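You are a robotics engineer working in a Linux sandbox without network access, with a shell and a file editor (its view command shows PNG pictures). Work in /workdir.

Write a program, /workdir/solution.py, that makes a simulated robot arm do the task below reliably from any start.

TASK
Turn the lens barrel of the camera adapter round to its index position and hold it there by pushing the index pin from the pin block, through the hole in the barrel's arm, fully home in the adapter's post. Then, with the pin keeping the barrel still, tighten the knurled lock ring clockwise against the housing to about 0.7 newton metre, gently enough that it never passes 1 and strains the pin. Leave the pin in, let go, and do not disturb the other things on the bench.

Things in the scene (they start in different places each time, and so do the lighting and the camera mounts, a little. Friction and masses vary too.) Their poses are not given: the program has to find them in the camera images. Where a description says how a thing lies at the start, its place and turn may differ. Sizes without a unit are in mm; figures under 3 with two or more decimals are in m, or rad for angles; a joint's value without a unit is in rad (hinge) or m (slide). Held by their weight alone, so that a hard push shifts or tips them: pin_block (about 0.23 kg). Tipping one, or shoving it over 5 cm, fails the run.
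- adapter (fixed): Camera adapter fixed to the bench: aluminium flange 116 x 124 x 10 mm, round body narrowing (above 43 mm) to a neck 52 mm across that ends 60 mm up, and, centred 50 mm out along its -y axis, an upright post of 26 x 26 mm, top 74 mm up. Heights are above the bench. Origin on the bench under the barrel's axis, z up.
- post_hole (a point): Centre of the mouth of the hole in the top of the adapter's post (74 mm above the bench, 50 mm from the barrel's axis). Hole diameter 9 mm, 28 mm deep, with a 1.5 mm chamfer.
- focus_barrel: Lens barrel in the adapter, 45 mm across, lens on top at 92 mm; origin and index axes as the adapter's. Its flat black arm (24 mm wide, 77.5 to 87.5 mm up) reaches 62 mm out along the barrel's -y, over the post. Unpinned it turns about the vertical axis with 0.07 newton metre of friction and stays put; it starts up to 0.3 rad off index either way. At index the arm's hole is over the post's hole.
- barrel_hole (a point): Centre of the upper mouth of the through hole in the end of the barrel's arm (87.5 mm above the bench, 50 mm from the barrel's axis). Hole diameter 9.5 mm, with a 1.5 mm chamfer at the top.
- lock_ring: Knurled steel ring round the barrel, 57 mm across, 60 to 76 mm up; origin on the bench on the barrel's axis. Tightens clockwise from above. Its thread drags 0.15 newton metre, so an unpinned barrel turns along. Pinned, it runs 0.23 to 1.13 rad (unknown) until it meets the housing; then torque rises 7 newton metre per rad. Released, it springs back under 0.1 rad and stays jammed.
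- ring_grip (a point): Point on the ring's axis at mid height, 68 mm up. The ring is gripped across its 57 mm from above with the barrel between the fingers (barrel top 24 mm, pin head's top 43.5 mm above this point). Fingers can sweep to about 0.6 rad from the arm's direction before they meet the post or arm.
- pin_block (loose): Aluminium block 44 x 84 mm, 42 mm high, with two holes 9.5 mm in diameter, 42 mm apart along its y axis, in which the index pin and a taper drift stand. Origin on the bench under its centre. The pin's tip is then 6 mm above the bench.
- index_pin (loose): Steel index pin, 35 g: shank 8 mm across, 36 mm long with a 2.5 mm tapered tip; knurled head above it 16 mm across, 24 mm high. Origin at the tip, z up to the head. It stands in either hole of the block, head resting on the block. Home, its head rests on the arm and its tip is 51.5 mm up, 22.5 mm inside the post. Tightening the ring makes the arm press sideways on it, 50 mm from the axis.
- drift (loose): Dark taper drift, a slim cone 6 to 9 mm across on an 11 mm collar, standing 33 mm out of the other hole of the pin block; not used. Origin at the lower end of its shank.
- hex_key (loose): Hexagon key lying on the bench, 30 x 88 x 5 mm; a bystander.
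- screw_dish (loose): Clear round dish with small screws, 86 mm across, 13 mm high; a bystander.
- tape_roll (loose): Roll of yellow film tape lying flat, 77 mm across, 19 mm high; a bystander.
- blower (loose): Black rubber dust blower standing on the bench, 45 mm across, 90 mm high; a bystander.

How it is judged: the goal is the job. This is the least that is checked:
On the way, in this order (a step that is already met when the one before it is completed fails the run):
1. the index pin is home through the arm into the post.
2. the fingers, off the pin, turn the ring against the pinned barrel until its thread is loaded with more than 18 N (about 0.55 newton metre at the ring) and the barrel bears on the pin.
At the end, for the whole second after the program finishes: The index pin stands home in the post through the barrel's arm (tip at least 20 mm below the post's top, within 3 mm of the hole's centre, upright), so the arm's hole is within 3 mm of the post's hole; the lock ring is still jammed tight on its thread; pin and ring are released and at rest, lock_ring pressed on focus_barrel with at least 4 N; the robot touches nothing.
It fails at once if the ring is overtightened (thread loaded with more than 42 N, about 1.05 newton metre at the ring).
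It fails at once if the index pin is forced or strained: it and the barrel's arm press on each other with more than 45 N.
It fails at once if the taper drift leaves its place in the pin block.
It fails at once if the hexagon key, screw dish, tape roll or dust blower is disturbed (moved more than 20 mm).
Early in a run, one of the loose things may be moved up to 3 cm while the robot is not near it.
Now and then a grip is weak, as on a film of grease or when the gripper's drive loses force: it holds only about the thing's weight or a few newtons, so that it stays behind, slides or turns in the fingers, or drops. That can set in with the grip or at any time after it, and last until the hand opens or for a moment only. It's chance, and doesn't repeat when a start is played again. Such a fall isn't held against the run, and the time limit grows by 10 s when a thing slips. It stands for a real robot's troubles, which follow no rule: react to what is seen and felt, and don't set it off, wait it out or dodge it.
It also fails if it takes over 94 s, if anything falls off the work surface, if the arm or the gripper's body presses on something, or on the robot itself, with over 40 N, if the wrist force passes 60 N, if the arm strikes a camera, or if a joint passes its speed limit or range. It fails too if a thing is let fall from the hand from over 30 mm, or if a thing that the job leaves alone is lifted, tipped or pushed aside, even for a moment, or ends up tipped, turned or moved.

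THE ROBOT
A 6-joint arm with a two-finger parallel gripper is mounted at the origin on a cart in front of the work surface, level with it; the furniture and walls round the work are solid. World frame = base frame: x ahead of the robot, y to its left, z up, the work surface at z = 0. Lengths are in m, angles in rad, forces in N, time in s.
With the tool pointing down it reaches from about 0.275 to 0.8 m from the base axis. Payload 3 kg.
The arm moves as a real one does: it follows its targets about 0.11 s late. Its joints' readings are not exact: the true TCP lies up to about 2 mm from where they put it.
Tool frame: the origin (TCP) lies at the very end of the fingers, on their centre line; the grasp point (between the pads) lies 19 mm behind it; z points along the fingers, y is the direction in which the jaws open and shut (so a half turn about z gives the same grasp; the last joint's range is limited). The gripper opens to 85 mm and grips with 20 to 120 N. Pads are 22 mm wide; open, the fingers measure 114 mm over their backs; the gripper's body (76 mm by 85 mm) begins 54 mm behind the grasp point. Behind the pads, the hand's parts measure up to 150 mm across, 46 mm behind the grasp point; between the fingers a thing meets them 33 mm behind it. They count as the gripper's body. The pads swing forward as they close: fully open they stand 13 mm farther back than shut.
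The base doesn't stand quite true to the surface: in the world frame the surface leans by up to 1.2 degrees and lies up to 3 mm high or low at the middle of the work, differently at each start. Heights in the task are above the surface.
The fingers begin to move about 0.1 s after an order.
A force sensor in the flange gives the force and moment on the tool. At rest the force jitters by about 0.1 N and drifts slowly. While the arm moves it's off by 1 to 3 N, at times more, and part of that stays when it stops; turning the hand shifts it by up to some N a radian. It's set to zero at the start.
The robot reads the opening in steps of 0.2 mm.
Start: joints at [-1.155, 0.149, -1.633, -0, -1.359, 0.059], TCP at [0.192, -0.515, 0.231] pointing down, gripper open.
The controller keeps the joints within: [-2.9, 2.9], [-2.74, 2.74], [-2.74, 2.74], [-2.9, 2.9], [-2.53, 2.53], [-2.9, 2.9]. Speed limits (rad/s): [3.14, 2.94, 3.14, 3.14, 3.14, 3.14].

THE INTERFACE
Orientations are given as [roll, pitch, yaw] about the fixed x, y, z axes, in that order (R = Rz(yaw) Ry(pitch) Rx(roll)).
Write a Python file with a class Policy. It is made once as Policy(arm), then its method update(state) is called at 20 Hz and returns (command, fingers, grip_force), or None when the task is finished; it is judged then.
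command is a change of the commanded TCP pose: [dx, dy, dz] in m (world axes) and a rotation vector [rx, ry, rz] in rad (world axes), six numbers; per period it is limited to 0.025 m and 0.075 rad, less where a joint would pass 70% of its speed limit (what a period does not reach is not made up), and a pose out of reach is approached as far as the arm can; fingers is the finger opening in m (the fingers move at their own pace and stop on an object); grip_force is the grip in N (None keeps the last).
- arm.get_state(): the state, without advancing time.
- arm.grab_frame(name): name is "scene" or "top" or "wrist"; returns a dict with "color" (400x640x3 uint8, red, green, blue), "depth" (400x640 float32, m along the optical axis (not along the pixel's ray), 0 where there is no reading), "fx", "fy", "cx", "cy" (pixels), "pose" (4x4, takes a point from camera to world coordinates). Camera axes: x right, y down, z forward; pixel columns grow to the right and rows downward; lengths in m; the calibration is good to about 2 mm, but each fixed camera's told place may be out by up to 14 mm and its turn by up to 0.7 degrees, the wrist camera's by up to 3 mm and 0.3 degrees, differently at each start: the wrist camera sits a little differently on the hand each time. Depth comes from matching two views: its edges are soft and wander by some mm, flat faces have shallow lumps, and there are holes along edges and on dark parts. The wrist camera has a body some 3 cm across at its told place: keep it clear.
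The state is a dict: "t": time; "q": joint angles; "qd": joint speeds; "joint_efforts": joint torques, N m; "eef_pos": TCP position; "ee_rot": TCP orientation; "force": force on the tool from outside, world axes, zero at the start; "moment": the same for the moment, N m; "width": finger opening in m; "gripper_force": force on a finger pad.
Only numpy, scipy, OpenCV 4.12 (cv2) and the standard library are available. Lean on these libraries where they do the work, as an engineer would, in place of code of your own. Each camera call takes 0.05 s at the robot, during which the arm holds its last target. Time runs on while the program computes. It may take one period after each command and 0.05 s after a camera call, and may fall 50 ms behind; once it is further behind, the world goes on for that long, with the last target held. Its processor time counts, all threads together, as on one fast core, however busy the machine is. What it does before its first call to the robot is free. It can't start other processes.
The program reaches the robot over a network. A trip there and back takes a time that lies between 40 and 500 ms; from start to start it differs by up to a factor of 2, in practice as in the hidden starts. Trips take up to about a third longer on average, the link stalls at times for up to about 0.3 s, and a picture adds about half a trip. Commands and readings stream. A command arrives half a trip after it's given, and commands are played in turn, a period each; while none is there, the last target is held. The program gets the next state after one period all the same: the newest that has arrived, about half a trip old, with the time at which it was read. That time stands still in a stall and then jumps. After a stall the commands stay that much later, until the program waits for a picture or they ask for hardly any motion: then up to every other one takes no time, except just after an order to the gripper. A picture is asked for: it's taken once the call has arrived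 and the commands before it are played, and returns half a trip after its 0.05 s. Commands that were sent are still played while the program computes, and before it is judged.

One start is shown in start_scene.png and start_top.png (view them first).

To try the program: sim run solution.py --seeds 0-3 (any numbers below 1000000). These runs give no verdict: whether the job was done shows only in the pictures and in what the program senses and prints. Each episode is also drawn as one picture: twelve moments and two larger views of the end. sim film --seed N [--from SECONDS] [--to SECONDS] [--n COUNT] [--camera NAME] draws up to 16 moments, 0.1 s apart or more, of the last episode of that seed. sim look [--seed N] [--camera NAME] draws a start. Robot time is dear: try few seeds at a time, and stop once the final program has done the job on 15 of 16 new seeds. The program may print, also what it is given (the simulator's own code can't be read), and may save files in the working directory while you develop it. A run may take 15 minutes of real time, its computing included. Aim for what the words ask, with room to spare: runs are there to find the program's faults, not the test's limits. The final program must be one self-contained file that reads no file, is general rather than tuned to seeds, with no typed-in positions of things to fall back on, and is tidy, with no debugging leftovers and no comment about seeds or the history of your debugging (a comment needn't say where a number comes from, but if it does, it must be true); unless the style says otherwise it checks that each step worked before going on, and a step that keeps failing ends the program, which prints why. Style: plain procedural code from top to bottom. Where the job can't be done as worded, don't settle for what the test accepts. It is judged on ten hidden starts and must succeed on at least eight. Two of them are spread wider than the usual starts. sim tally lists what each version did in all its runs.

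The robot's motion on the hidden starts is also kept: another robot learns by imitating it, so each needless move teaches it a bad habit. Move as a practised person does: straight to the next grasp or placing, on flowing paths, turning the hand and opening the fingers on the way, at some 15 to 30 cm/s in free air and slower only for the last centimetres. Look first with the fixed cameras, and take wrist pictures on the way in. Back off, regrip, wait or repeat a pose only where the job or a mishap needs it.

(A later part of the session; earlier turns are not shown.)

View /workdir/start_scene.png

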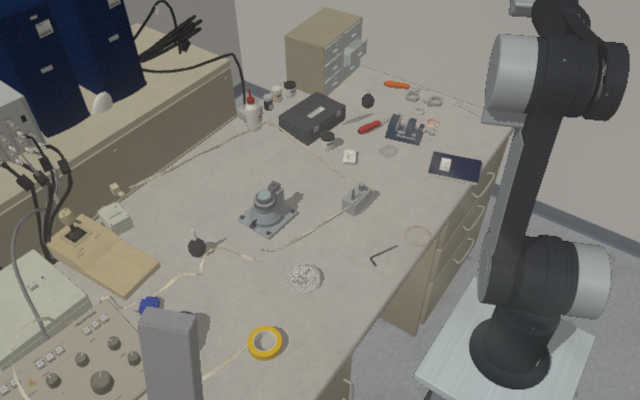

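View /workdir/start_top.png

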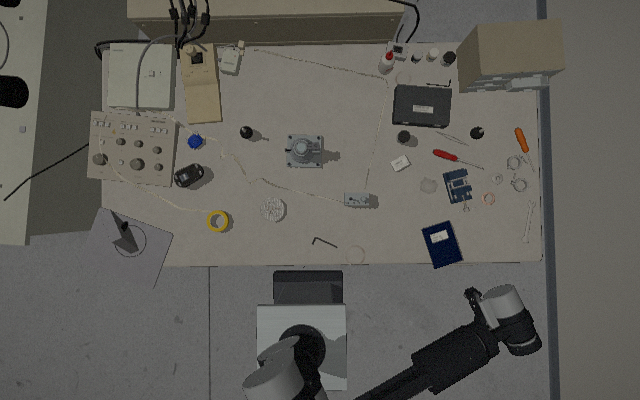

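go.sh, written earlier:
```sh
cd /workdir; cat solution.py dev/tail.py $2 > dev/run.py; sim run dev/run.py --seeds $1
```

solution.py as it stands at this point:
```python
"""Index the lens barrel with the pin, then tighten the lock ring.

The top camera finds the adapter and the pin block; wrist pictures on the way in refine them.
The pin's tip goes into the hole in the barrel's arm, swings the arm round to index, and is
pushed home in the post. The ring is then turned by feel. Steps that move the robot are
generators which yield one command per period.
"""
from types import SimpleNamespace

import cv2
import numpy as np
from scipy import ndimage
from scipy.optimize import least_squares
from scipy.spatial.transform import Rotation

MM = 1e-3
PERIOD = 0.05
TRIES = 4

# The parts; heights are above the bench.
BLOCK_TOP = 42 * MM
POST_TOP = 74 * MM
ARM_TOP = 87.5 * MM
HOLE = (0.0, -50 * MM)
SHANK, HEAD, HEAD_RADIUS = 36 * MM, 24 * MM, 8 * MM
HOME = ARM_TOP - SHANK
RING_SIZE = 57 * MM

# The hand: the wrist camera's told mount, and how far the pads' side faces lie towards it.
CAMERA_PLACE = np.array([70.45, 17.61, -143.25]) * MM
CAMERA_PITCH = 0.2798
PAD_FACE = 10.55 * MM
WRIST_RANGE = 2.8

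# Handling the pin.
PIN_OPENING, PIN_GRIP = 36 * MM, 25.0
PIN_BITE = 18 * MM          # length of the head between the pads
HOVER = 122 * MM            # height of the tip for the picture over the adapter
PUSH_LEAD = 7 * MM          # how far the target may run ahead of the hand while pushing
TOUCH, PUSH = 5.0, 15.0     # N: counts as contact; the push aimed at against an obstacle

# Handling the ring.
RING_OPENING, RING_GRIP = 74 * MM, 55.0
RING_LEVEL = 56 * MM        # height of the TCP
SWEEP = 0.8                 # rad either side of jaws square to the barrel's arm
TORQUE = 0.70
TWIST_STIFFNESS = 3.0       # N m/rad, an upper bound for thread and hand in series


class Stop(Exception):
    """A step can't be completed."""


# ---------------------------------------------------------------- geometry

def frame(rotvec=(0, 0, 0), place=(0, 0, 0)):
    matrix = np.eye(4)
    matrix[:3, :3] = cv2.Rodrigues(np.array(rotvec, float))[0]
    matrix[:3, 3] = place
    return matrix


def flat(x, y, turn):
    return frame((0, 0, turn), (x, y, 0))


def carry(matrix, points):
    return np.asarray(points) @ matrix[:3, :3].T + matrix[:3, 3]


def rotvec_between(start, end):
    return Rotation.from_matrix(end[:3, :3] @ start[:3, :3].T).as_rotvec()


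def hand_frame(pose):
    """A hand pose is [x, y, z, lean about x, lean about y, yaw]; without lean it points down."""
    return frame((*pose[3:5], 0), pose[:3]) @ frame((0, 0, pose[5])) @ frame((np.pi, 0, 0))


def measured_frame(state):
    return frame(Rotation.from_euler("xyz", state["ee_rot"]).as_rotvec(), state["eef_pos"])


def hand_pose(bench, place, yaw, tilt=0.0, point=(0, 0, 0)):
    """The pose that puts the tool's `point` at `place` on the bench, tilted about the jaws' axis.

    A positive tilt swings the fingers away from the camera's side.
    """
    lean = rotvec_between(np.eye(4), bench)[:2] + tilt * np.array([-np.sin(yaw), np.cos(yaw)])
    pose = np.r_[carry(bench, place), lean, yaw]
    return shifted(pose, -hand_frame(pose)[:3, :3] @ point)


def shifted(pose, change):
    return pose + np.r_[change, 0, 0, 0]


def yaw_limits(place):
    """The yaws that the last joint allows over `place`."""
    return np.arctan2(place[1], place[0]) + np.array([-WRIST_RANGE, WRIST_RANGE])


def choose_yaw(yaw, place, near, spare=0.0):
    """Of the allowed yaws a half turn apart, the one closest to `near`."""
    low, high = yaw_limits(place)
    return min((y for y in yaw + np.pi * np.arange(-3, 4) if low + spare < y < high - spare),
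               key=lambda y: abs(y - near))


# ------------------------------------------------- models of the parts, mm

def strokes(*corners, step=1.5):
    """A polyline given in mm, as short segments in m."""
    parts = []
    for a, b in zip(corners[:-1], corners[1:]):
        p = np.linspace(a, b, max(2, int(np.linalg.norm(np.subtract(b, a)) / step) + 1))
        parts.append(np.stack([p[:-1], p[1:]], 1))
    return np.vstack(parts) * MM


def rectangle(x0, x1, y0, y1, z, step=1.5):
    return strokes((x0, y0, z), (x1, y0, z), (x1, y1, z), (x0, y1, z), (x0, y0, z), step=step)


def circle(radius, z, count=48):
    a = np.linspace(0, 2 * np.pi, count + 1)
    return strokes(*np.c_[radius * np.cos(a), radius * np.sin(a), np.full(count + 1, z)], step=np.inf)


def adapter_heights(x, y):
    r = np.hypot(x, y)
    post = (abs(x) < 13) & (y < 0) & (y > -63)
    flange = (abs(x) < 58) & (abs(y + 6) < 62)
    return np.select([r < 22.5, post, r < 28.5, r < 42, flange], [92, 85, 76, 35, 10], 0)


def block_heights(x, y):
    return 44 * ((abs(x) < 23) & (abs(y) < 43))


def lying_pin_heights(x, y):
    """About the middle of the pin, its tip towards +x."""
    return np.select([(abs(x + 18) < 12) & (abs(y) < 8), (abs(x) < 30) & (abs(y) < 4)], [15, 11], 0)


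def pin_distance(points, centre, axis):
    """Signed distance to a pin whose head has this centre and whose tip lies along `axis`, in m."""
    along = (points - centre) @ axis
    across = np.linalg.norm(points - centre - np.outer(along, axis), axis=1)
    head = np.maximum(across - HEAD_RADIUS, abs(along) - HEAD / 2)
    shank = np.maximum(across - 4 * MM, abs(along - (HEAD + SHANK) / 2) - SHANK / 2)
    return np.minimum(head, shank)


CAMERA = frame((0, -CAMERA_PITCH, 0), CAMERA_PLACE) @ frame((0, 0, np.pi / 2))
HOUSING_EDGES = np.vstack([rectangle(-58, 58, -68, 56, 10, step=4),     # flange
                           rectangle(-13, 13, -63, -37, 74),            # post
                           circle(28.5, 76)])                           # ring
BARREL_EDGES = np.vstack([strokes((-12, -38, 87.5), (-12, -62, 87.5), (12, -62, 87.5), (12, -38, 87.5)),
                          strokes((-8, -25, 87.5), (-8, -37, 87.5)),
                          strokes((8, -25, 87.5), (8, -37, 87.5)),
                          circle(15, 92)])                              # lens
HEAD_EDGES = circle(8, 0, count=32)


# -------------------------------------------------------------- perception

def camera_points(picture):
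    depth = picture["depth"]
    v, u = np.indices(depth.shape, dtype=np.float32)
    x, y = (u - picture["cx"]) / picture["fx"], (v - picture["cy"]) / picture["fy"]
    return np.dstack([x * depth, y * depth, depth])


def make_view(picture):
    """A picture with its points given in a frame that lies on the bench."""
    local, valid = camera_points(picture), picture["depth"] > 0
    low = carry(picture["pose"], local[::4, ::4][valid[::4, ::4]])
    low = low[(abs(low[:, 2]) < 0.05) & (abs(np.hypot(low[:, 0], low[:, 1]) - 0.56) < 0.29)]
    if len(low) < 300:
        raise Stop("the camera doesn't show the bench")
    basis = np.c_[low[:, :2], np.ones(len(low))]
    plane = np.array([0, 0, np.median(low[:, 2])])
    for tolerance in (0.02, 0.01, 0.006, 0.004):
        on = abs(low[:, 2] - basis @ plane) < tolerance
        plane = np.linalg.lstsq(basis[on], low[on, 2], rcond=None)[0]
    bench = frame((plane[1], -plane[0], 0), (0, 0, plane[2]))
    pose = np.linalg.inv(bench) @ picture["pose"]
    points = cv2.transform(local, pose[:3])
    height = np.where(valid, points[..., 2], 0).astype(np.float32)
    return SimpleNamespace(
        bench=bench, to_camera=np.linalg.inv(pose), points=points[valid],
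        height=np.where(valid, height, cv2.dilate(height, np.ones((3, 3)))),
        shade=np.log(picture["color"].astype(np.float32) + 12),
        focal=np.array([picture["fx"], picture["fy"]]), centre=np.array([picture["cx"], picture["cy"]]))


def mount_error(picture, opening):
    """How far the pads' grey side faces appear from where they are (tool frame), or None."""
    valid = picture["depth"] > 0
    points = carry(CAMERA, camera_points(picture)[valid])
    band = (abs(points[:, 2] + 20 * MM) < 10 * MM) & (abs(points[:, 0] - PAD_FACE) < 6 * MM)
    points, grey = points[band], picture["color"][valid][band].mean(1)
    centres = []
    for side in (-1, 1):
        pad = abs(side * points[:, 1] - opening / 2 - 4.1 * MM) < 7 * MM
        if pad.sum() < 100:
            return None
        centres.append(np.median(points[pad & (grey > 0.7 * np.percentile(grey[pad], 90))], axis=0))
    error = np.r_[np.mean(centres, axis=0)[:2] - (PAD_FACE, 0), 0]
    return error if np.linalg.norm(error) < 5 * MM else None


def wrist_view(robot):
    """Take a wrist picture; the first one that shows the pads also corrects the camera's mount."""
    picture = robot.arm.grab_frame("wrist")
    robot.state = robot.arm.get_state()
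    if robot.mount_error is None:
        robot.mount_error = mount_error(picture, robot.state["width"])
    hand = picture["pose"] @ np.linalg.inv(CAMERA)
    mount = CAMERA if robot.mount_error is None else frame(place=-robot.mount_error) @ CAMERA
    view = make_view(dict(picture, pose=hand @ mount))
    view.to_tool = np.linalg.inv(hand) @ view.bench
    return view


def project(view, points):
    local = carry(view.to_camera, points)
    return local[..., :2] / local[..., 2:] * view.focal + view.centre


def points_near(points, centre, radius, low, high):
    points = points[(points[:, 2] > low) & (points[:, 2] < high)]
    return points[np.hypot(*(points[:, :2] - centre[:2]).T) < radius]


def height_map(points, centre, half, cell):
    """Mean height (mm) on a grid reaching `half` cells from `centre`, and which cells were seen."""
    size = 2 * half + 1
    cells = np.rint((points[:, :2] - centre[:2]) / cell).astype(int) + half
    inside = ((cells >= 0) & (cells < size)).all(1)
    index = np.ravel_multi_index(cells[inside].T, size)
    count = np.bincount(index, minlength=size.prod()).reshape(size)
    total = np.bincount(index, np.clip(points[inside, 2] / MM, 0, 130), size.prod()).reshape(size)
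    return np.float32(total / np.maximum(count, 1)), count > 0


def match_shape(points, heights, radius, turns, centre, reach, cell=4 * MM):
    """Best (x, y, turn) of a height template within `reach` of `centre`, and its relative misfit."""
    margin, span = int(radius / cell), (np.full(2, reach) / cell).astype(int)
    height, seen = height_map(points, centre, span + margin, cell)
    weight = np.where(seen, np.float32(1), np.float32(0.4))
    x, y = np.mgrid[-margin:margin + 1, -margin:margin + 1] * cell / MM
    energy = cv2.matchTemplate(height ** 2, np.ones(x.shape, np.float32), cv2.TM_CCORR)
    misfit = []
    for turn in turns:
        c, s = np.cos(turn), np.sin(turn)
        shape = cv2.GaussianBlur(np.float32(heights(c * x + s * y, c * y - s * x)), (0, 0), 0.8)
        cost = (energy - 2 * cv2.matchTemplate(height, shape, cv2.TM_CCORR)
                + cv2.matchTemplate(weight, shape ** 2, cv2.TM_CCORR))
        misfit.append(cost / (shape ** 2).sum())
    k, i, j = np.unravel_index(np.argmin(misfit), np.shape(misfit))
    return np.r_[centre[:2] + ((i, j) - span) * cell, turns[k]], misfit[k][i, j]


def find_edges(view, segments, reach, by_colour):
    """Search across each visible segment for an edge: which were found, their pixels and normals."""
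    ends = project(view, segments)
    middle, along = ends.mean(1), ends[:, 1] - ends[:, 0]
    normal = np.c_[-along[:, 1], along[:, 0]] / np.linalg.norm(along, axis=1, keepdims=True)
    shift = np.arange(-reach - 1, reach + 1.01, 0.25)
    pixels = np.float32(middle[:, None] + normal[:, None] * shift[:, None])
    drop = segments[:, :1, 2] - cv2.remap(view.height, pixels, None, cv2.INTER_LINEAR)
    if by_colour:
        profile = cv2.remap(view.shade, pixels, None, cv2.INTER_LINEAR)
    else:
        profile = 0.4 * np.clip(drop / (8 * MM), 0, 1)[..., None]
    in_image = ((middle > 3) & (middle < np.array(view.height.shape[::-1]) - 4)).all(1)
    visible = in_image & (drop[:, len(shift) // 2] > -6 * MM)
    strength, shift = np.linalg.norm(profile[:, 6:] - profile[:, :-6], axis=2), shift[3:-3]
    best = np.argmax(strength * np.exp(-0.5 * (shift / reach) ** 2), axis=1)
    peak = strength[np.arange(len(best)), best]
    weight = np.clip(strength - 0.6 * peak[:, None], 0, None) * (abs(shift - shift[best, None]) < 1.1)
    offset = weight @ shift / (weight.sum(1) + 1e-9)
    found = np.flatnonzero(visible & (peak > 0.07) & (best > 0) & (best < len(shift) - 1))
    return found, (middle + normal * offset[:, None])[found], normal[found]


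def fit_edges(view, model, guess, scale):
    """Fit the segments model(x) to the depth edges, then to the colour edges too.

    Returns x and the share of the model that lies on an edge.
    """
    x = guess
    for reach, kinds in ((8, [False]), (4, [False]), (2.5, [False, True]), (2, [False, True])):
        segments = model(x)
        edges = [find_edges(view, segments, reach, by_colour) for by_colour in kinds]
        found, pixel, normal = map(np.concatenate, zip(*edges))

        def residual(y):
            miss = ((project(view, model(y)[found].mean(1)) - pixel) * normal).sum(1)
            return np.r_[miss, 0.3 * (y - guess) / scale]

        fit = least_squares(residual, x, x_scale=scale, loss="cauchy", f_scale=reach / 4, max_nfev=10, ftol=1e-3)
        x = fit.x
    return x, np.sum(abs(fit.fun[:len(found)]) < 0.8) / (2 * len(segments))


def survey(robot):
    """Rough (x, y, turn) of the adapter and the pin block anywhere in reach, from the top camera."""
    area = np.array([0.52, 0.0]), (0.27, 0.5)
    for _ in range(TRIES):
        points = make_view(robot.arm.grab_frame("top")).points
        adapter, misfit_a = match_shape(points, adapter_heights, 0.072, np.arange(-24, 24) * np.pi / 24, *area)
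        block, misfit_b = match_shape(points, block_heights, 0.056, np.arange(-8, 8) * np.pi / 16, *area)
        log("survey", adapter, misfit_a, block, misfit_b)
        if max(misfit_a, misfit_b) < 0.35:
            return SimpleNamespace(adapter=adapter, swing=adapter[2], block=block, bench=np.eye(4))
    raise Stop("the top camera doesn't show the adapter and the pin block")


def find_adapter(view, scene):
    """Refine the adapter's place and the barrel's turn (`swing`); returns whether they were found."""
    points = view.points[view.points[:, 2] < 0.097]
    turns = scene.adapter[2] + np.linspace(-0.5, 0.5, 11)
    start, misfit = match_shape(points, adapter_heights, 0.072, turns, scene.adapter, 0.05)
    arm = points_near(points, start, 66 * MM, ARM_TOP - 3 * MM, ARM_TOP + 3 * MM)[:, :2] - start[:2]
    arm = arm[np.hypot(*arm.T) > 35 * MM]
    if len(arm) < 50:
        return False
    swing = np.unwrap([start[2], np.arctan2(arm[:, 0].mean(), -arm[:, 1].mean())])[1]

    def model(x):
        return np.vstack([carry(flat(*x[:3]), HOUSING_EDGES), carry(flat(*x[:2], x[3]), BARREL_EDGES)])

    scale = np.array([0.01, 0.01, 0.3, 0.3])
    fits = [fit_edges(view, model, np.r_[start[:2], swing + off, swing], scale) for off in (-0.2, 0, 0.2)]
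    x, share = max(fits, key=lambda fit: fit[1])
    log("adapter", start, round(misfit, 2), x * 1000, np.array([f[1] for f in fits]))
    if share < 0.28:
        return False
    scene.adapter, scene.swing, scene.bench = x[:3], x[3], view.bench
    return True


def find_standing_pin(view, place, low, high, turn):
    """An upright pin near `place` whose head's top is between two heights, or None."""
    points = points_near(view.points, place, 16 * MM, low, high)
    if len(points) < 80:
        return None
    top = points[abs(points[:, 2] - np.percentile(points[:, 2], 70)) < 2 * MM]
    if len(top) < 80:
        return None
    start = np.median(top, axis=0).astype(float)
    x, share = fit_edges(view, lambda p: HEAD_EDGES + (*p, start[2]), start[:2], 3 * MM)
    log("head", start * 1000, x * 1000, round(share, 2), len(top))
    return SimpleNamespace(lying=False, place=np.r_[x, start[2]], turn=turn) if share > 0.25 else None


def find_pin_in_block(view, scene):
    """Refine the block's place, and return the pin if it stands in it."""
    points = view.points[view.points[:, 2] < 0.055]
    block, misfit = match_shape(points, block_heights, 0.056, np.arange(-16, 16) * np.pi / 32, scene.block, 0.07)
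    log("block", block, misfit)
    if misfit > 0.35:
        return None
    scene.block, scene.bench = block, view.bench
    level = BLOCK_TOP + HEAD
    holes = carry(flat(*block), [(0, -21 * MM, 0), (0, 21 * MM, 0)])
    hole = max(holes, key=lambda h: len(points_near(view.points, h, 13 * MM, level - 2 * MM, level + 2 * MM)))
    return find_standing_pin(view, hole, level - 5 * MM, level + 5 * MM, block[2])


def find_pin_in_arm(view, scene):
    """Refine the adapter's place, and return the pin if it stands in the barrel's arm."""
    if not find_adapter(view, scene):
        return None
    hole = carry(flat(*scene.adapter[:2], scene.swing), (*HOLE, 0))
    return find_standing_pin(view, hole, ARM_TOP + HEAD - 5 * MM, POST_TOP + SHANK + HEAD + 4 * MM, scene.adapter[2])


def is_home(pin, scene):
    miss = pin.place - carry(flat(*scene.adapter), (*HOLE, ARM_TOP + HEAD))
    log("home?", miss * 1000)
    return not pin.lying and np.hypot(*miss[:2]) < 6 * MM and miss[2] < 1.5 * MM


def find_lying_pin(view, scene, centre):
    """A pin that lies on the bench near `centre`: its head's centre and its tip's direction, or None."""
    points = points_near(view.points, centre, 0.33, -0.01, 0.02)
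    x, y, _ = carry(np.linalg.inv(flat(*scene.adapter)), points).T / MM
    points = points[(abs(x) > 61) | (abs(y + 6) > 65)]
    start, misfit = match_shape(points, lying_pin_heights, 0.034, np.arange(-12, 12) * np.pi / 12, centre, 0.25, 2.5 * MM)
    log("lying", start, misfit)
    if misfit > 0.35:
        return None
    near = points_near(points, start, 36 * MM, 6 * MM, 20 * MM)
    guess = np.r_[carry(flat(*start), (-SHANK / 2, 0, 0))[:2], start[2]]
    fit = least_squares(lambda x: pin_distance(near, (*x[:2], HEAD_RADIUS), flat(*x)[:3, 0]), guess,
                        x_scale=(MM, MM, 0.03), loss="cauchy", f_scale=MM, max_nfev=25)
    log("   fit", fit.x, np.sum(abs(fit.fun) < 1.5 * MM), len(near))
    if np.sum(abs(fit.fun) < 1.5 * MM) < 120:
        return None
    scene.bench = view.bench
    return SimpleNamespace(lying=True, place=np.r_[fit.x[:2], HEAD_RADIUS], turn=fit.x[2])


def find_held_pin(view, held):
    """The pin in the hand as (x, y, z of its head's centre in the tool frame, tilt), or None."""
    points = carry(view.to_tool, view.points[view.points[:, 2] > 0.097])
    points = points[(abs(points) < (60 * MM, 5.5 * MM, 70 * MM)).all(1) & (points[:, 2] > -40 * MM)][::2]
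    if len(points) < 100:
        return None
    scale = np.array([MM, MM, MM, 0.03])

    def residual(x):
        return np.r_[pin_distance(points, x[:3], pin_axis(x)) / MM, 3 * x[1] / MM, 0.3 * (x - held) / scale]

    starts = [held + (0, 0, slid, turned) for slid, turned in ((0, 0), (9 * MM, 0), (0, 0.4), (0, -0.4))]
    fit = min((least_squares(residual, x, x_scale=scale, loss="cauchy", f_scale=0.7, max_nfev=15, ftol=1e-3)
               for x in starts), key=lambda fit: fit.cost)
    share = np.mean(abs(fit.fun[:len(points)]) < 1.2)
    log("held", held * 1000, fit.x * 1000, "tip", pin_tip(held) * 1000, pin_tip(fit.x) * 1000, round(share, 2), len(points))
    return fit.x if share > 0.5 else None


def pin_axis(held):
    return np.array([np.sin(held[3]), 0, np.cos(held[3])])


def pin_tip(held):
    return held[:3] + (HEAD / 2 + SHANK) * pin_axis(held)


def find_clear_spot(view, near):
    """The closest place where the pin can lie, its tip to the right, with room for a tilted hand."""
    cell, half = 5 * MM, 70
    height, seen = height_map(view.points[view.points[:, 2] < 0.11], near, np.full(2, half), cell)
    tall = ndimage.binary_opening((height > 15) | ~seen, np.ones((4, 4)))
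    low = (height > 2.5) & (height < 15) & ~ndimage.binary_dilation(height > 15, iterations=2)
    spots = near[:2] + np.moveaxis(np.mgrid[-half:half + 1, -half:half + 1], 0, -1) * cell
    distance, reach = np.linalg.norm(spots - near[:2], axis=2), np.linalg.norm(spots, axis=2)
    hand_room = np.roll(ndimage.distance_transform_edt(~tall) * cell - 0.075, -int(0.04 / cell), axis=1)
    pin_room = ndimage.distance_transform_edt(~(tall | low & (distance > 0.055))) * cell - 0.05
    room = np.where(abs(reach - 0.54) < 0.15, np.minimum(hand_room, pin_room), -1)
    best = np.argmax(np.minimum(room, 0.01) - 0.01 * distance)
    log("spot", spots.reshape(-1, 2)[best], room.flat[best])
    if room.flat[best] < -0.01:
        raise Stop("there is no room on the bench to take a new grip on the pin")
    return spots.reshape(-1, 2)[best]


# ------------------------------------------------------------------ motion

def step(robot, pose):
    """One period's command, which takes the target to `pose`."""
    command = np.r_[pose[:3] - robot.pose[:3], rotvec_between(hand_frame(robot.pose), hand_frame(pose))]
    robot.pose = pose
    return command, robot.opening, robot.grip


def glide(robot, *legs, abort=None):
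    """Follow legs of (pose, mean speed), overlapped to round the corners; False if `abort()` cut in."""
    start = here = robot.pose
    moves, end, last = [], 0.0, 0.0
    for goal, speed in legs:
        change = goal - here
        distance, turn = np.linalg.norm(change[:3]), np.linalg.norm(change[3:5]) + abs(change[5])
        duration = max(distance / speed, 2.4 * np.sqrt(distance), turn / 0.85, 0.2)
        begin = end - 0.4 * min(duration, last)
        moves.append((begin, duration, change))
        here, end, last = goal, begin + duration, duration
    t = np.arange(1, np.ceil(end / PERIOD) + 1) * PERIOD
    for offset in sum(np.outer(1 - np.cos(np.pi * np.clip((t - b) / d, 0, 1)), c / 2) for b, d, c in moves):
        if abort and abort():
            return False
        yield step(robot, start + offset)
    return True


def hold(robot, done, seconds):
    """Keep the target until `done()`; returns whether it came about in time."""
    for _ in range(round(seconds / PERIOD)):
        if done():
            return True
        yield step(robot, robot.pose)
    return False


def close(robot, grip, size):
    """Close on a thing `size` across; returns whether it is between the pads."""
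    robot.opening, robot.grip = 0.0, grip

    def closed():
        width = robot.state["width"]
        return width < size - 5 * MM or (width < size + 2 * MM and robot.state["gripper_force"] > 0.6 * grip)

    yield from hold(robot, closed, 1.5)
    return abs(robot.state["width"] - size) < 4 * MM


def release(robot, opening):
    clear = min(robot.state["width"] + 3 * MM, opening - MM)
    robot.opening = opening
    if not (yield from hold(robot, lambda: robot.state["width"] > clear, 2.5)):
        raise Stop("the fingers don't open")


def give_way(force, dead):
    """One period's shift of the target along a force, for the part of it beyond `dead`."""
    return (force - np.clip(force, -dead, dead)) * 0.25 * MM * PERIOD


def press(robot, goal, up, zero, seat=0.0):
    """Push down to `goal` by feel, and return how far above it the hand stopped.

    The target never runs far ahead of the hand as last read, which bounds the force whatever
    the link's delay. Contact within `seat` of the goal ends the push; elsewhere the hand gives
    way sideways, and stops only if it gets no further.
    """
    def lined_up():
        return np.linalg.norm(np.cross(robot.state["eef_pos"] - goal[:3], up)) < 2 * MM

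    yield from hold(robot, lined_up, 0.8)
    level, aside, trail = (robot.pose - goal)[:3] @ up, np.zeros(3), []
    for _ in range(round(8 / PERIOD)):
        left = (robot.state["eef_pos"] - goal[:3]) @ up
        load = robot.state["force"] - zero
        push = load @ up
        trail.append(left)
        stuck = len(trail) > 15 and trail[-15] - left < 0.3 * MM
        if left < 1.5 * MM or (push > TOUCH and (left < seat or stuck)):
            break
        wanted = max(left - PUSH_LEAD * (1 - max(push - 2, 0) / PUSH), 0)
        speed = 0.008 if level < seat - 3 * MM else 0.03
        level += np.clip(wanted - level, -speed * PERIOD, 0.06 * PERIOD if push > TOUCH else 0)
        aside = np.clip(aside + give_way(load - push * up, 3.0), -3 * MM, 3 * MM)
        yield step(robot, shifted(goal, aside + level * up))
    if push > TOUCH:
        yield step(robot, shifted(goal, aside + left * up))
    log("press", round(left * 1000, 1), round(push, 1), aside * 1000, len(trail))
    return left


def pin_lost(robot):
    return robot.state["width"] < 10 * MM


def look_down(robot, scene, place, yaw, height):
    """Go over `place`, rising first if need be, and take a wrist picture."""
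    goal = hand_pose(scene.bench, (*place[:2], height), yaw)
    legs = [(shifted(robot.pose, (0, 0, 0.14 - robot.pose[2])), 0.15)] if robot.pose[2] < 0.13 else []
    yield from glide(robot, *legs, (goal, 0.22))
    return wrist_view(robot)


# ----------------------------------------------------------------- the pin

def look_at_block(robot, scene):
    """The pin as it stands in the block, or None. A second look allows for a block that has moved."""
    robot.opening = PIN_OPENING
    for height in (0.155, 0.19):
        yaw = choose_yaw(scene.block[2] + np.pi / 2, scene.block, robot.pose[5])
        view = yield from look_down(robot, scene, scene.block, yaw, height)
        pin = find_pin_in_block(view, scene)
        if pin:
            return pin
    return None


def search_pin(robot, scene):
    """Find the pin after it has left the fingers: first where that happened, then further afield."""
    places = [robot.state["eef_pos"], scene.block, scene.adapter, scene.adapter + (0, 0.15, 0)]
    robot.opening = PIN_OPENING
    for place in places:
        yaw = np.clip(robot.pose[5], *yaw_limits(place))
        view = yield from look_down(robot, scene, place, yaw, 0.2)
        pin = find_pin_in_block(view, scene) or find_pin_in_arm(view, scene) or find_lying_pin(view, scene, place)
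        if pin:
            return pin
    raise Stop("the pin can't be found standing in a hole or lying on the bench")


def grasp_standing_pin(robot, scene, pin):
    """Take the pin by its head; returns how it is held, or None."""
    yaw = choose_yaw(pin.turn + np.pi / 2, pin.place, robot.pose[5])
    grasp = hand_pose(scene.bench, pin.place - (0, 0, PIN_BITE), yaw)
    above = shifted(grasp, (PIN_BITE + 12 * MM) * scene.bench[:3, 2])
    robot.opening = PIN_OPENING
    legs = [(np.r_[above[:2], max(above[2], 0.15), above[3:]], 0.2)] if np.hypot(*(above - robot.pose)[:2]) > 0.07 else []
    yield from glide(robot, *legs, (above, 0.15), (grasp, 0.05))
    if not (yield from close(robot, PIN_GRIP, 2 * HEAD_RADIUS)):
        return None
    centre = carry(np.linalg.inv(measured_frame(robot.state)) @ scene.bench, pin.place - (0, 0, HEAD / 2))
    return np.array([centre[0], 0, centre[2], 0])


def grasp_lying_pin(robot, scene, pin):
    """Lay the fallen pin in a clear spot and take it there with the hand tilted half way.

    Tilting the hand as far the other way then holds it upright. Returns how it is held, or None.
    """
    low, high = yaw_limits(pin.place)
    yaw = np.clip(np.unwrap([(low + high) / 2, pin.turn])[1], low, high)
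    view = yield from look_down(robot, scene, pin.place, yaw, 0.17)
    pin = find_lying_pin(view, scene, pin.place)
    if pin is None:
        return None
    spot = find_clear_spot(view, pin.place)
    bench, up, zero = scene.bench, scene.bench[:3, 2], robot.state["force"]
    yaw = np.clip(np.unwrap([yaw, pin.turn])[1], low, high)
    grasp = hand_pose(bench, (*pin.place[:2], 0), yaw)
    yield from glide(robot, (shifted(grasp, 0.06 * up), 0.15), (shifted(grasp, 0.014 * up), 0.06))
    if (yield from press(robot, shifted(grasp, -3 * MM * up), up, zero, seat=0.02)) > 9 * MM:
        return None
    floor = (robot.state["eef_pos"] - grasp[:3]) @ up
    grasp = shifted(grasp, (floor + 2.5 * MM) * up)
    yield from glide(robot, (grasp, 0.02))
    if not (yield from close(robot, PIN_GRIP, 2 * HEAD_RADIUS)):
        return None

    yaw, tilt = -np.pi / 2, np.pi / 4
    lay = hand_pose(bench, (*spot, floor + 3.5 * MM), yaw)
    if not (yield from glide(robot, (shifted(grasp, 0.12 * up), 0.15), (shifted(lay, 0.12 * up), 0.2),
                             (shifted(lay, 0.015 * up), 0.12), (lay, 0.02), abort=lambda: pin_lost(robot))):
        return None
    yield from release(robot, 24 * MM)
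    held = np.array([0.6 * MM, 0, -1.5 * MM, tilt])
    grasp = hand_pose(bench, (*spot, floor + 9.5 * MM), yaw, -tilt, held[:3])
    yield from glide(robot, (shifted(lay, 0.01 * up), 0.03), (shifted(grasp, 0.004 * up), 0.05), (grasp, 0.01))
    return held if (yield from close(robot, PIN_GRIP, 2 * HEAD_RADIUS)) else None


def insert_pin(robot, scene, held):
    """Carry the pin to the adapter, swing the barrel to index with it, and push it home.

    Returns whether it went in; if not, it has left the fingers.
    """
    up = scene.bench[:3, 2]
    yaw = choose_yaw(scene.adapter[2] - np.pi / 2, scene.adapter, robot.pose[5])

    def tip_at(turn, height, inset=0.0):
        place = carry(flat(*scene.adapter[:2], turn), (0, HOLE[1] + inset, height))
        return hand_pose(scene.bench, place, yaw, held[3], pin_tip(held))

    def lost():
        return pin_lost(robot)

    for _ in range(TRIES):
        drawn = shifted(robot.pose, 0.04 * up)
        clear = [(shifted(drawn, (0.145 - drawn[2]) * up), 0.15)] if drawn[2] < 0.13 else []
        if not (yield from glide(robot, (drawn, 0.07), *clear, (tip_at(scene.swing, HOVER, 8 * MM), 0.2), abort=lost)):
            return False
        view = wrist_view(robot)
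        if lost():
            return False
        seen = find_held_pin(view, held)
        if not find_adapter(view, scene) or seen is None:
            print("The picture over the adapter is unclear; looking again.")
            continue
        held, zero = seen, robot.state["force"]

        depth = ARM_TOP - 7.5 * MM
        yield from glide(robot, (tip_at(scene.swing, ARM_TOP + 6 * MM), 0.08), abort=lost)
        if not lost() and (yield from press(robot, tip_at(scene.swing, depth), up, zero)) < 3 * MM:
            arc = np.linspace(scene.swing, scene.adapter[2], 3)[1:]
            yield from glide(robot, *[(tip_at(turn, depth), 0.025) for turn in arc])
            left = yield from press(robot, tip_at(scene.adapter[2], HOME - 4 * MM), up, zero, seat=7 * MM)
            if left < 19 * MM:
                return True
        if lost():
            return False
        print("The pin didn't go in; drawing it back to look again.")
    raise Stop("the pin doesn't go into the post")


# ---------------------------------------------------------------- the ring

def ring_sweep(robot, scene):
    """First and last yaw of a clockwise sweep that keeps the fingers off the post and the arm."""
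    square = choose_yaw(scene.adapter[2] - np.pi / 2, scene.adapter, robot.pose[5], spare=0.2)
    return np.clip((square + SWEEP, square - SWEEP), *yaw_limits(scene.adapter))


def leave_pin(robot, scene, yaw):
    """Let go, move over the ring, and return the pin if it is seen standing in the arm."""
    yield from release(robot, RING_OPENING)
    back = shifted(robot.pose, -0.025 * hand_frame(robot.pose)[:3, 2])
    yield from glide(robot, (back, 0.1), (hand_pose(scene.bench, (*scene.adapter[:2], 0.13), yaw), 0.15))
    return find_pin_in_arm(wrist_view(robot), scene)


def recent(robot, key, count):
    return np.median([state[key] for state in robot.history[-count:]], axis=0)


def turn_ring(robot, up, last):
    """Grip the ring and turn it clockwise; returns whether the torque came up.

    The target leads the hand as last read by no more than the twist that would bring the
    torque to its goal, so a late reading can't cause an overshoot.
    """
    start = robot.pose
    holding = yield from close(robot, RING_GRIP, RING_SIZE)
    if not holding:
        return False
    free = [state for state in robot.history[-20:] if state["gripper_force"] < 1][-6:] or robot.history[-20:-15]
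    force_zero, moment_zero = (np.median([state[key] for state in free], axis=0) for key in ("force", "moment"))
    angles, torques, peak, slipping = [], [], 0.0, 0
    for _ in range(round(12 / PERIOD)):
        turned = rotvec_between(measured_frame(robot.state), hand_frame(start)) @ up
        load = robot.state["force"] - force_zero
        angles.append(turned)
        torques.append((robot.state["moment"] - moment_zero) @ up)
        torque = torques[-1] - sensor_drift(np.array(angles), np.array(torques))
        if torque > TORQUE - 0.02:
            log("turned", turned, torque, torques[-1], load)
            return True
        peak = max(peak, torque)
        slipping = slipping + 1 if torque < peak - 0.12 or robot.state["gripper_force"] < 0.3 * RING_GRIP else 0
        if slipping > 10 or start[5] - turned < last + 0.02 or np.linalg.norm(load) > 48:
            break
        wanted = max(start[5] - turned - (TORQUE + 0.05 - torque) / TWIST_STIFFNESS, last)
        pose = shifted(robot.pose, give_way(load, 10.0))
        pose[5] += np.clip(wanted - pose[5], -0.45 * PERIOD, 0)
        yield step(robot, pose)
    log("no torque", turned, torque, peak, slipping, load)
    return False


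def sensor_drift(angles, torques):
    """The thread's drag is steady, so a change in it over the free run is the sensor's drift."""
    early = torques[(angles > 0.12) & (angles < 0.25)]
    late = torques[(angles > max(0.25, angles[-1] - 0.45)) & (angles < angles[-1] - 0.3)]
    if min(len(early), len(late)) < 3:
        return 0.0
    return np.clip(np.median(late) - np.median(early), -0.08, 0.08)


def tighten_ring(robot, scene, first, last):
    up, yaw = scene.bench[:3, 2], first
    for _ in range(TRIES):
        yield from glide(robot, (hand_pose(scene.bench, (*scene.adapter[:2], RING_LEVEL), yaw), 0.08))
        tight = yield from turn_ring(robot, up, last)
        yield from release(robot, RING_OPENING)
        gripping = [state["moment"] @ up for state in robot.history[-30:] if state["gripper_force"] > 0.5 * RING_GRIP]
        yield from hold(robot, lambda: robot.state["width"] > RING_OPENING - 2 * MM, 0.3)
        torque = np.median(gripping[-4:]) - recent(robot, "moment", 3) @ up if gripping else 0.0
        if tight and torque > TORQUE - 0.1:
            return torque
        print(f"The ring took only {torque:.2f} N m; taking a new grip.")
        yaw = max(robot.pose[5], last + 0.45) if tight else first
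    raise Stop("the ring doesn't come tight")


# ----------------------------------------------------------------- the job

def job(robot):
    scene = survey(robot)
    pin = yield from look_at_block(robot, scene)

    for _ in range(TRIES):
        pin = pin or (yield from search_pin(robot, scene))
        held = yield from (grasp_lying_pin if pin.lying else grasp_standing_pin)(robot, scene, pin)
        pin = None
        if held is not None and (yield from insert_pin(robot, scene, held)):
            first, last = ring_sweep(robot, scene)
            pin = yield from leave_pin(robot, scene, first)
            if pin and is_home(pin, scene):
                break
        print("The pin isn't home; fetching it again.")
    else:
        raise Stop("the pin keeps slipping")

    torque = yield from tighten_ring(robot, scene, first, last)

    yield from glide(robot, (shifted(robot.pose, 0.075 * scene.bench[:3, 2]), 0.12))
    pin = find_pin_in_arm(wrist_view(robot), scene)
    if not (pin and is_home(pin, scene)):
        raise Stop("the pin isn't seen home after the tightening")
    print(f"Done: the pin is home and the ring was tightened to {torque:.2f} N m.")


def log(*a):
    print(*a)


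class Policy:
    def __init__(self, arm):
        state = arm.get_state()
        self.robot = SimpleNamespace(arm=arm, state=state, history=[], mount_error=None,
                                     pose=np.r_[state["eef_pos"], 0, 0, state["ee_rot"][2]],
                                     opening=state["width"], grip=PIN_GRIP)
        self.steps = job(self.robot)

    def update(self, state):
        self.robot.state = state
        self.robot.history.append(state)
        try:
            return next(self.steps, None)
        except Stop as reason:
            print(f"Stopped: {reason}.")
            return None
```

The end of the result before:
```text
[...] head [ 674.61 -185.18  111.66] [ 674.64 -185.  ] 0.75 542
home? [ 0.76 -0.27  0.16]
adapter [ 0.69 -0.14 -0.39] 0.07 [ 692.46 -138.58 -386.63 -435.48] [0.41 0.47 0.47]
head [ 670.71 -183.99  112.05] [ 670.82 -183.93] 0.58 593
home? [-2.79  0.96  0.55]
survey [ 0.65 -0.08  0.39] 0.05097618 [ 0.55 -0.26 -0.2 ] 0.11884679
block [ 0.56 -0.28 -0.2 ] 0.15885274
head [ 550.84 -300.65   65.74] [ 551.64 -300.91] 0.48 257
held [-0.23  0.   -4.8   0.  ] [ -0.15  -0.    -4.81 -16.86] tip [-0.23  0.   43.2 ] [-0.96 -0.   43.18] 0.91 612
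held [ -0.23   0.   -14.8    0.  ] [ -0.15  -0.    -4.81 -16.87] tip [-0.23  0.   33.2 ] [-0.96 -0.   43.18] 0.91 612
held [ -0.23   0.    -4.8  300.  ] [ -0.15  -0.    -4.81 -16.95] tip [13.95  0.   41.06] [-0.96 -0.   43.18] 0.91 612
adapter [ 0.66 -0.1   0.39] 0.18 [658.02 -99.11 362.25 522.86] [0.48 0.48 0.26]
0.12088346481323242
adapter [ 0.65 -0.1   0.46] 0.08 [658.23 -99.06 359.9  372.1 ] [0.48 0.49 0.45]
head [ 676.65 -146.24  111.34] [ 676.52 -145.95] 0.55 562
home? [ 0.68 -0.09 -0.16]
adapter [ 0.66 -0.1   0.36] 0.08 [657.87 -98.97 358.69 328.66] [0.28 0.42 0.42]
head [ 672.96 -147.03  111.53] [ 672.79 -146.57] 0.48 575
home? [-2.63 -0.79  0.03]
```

```bash
cd /workdir; python3 - <<'E'
s=open('solution.py').read()
s=s.replace("np.array([0.6 * MM, 0, -1.5 * MM, tilt])","np.array([-1.6 * MM, 0, 0.5 * MM, tilt])")
s=s.replace("    return fit.x if share > 0.5 else None","    if share < 0.5:\n        return None\n    return fit.x if np.linalg.norm(pin_tip(fit.x) - pin_tip(held)) > 2 * MM else held")
open('solution.py','w').write(s)
E
bash dev/go.sh 2-5
```

```text
seed 2: ran (21.55 s, 0.48 s of it while the program computed)
  peaks (forces smoothed over 0.04 s; joint_speed as a share of its limit): {'wrist_N': 27.57, 'joint_speed': 0.36}
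  printed:
    survey [ 0.664 -0.044 -0.262] 0.057197943 [ 0.608 -0.244  0.   ] 0.13725804
    block [ 0.592 -0.244  0.098] 0.14203109
    head [ 591.773 -227.489   66.116] [ 591.755 -227.676] 0.7 219
    held [-0.33   0.    -5.426  0.   ] [-1.06   0.228 -5.796 -2.048] tip [-0.33   0.    42.574] [-1.159  0.228 42.204] 0.9 645
    adapter [ 0.652 -0.052 -0.262] 0.22 [ 654.233  -50.387 -334.109 -125.32 ] [0.402 0.234 0.247]
    press 0.9 0.0 [0. 0. 0.] 21
    press 4.1 10.8 [0. 0. 0.] 47
    adapter [ 0.654 -0.05  -0.434] 0.08 [ 654.03   -51.071 -331.561 -318.935] [0.443 0.445 0.458]
    head [638.376 -98.925 111.72 ] [638.809 -98.676] 0.55 530
    home? [ 1.055 -0.328  0.22 ]
    turned 1.0793513821413767 0.6840255198044515 0.6642659609388979 [ 8.392 -1.527  4.298]
    adapter [ 0.654 -0.051 -0.332] 0.07 [ 653.706  -50.28  -328.498 -368.566] [0.26  0.455 0.454]
    head [634.216 -96.639 112.064] [634.578 -96.606] 0.58 562
    home? [-2.997  1.     0.564]
    Done: the pin is home and the ring was tightened to 0.68 N m.
    saved r5
seed 3: ran (20.55 s, 0.5 s of it while the program computed)
  peaks (forces smoothed over 0.04 s; joint_speed as a share of its limit): {'wrist_N': 29.23, 'joint_speed': 0.37}
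  printed:
    survey [ 0.628 -0.12   0.   ] 0.080574244 [ 0.528 -0.276 -0.196] 0.081843086
    block [ 0.532 -0.26  -0.098] 0.08961198
    head [ 527.963 -243.105   65.371] [ 527.679 -243.818] 0.56 207
    held [-0.434  0.    -5.371  0.   ] [ -1.535  -0.046  -4.999 -19.1  ] tip [-0.434  0.    42.629] [-2.451 -0.046 42.993] 0.89 633
    adapter [ 0.62  -0.108  0.3  ] 0.3 [ 623.394 -107.348   58.011  283.491] [0.341 0.136 0.174]
    press 1.1 0.2 [0. 0. 0.] 23
    press 3.1 6.8 [0.   0.05 0.  ] 49
    adapter [ 0.619 -0.103  0.058] 0.08 [ 622.74  -106.456   59.792   80.555] [0.392 0.404 0.438]
    head [ 626.534 -156.428  110.783] [ 626.706 -156.71 ] 0.61 518
    home? [ 0.978 -0.344 -0.717]
    turned 0.7091741851820045 0.6924249666961618 0.6905530524122496 [ 6.196 -0.093 12.535]
    adapter [ 0.623 -0.106  0.06 ] 0.06 [ 622.574 -106.616   55.006   32.64 ] [0.405 0.414 0.411]
    head [ 622.963 -156.719  111.116] [ 622.494 -156.419] 0.53 505
    home? [-2.83   0.121 -0.384]
    Done: the pin is home and the ring was tightened to 0.69 N m.
    saved r4
seed 4: ran (18.99 s, 0.47 s of it while the program computed)
  peaks (forces smoothed over 0.04 s; joint_speed as a share of its limit): {'wrist_N': 23.48, 'joint_speed': 0.38}
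  printed:
    survey [ 0.6   -0.084 -0.262] 0.044845726 [ 0.42  -0.256 -0.196] 0.102883
    block [ 0.436 -0.256 -0.098] 0.08413615
    head [ 431.092 -280.925   65.354] [ 431.317 -281.1  ] 0.55 262
    held [-0.458  0.    -4.931  0.   ] [-0.773  0.14  -4.615  1.231] tip [-0.458  0.    43.069] [-0.714  0.14  43.385] 0.91 624
    adapter [ 0.608 -0.096 -0.362] 0.28 [ 607.858  -89.792 -334.019 -298.549] [0.351 0.348 0.352]
    press 1.5 -1.1 [0. 0. 0.] 19
    press 3.2 8.7 [0. 0. 0.] 40
    adapter [ 0.608 -0.09  -0.434] 0.08 [ 607.983  -89.08  -339.416 -324.433] [0.378 0.381 0.379]
    head [ 592.272 -137.141  110.872] [ 591.757 -136.982] 0.61 510
    home? [ 0.42  -0.755 -0.628]
    turned 0.7505110845942569 0.6843763284106444 0.692955653644682 [ 3.954  3.33  10.792]
    adapter [ 0.608 -0.089 -0.339] 0.06 [ 607.993  -89.095 -344.488 -371.416] [0.454 0.44  0.437]
    head [ 589.158 -135.612  111.099] [ 589.779 -135.343] 0.56 508
    home? [-1.329  0.814 -0.401]
    Done: the pin is home and the ring was tightened to 0.71 N m.
    saved r2
seed 5: ran (20.99 s, 0.47 s of it while the program computed)
  peaks (forces smoothed over 0.04 s; joint_speed as a share of its limit): {'wrist_N': 23.71, 'joint_speed': 0.36}
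  printed:
    survey [ 0.612 -0.096 -0.131] 0.051390648 [ 0.492 -0.32  -0.196] 0.06567197
    block [ 0.492 -0.316 -0.098] 0.07106985
    head [ 493.121 -298.375   65.548] [ 493.292 -298.234] 0.58 215
    held [-0.3    0.    -5.463  0.   ] [-1.241  0.257 -5.161 10.769] tip [-0.3    0.    42.537] [-0.724  0.257 42.836] 0.89 627
    adapter [ 0.612 -0.104 -0.231] 0.28 [ 612.707  -99.713 -181.853 -210.997] [0.415 0.414 0.414]
    press 0.9 -0.1 [0. 0. 0.] 24
    press 3.5 8.2 [0. 0. 0.] 49
    adapter [ 0.613 -0.1   -0.182] 0.08 [ 613.163  -99.389 -174.423 -162.513] [0.46  0.457 0.468]
    head [ 605.403 -148.968  110.979] [ 604.62  -149.222] 0.48 543
    home? [ 0.135 -0.591 -0.521]
    turned 0.7044906401765882 0.6857330131412989 0.656236209035287 [7.196 2.769 7.536]
    adapter [ 0.613 -0.099 -0.174] 0.06 [ 612.67   -99.375 -186.402 -205.127] [0.473 0.464 0.466]
    head [ 601.315 -147.85   111.484] [ 601.206 -147.588] 0.58 554
    home? [-2.198  0.92  -0.016]
    Done: the pin is home and the ring was tightened to 0.73 N m.
    saved r3
seed 2 drawn, picture: /workdir/pics/film_15_2.png
seed 3 drawn, picture: /workdir/pics/film_15_3.png
seed 4 drawn, picture: /workdir/pics/film_15_4.png
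seed 5 drawn, picture: /workdir/pics/film_15_5.png
4 run
```

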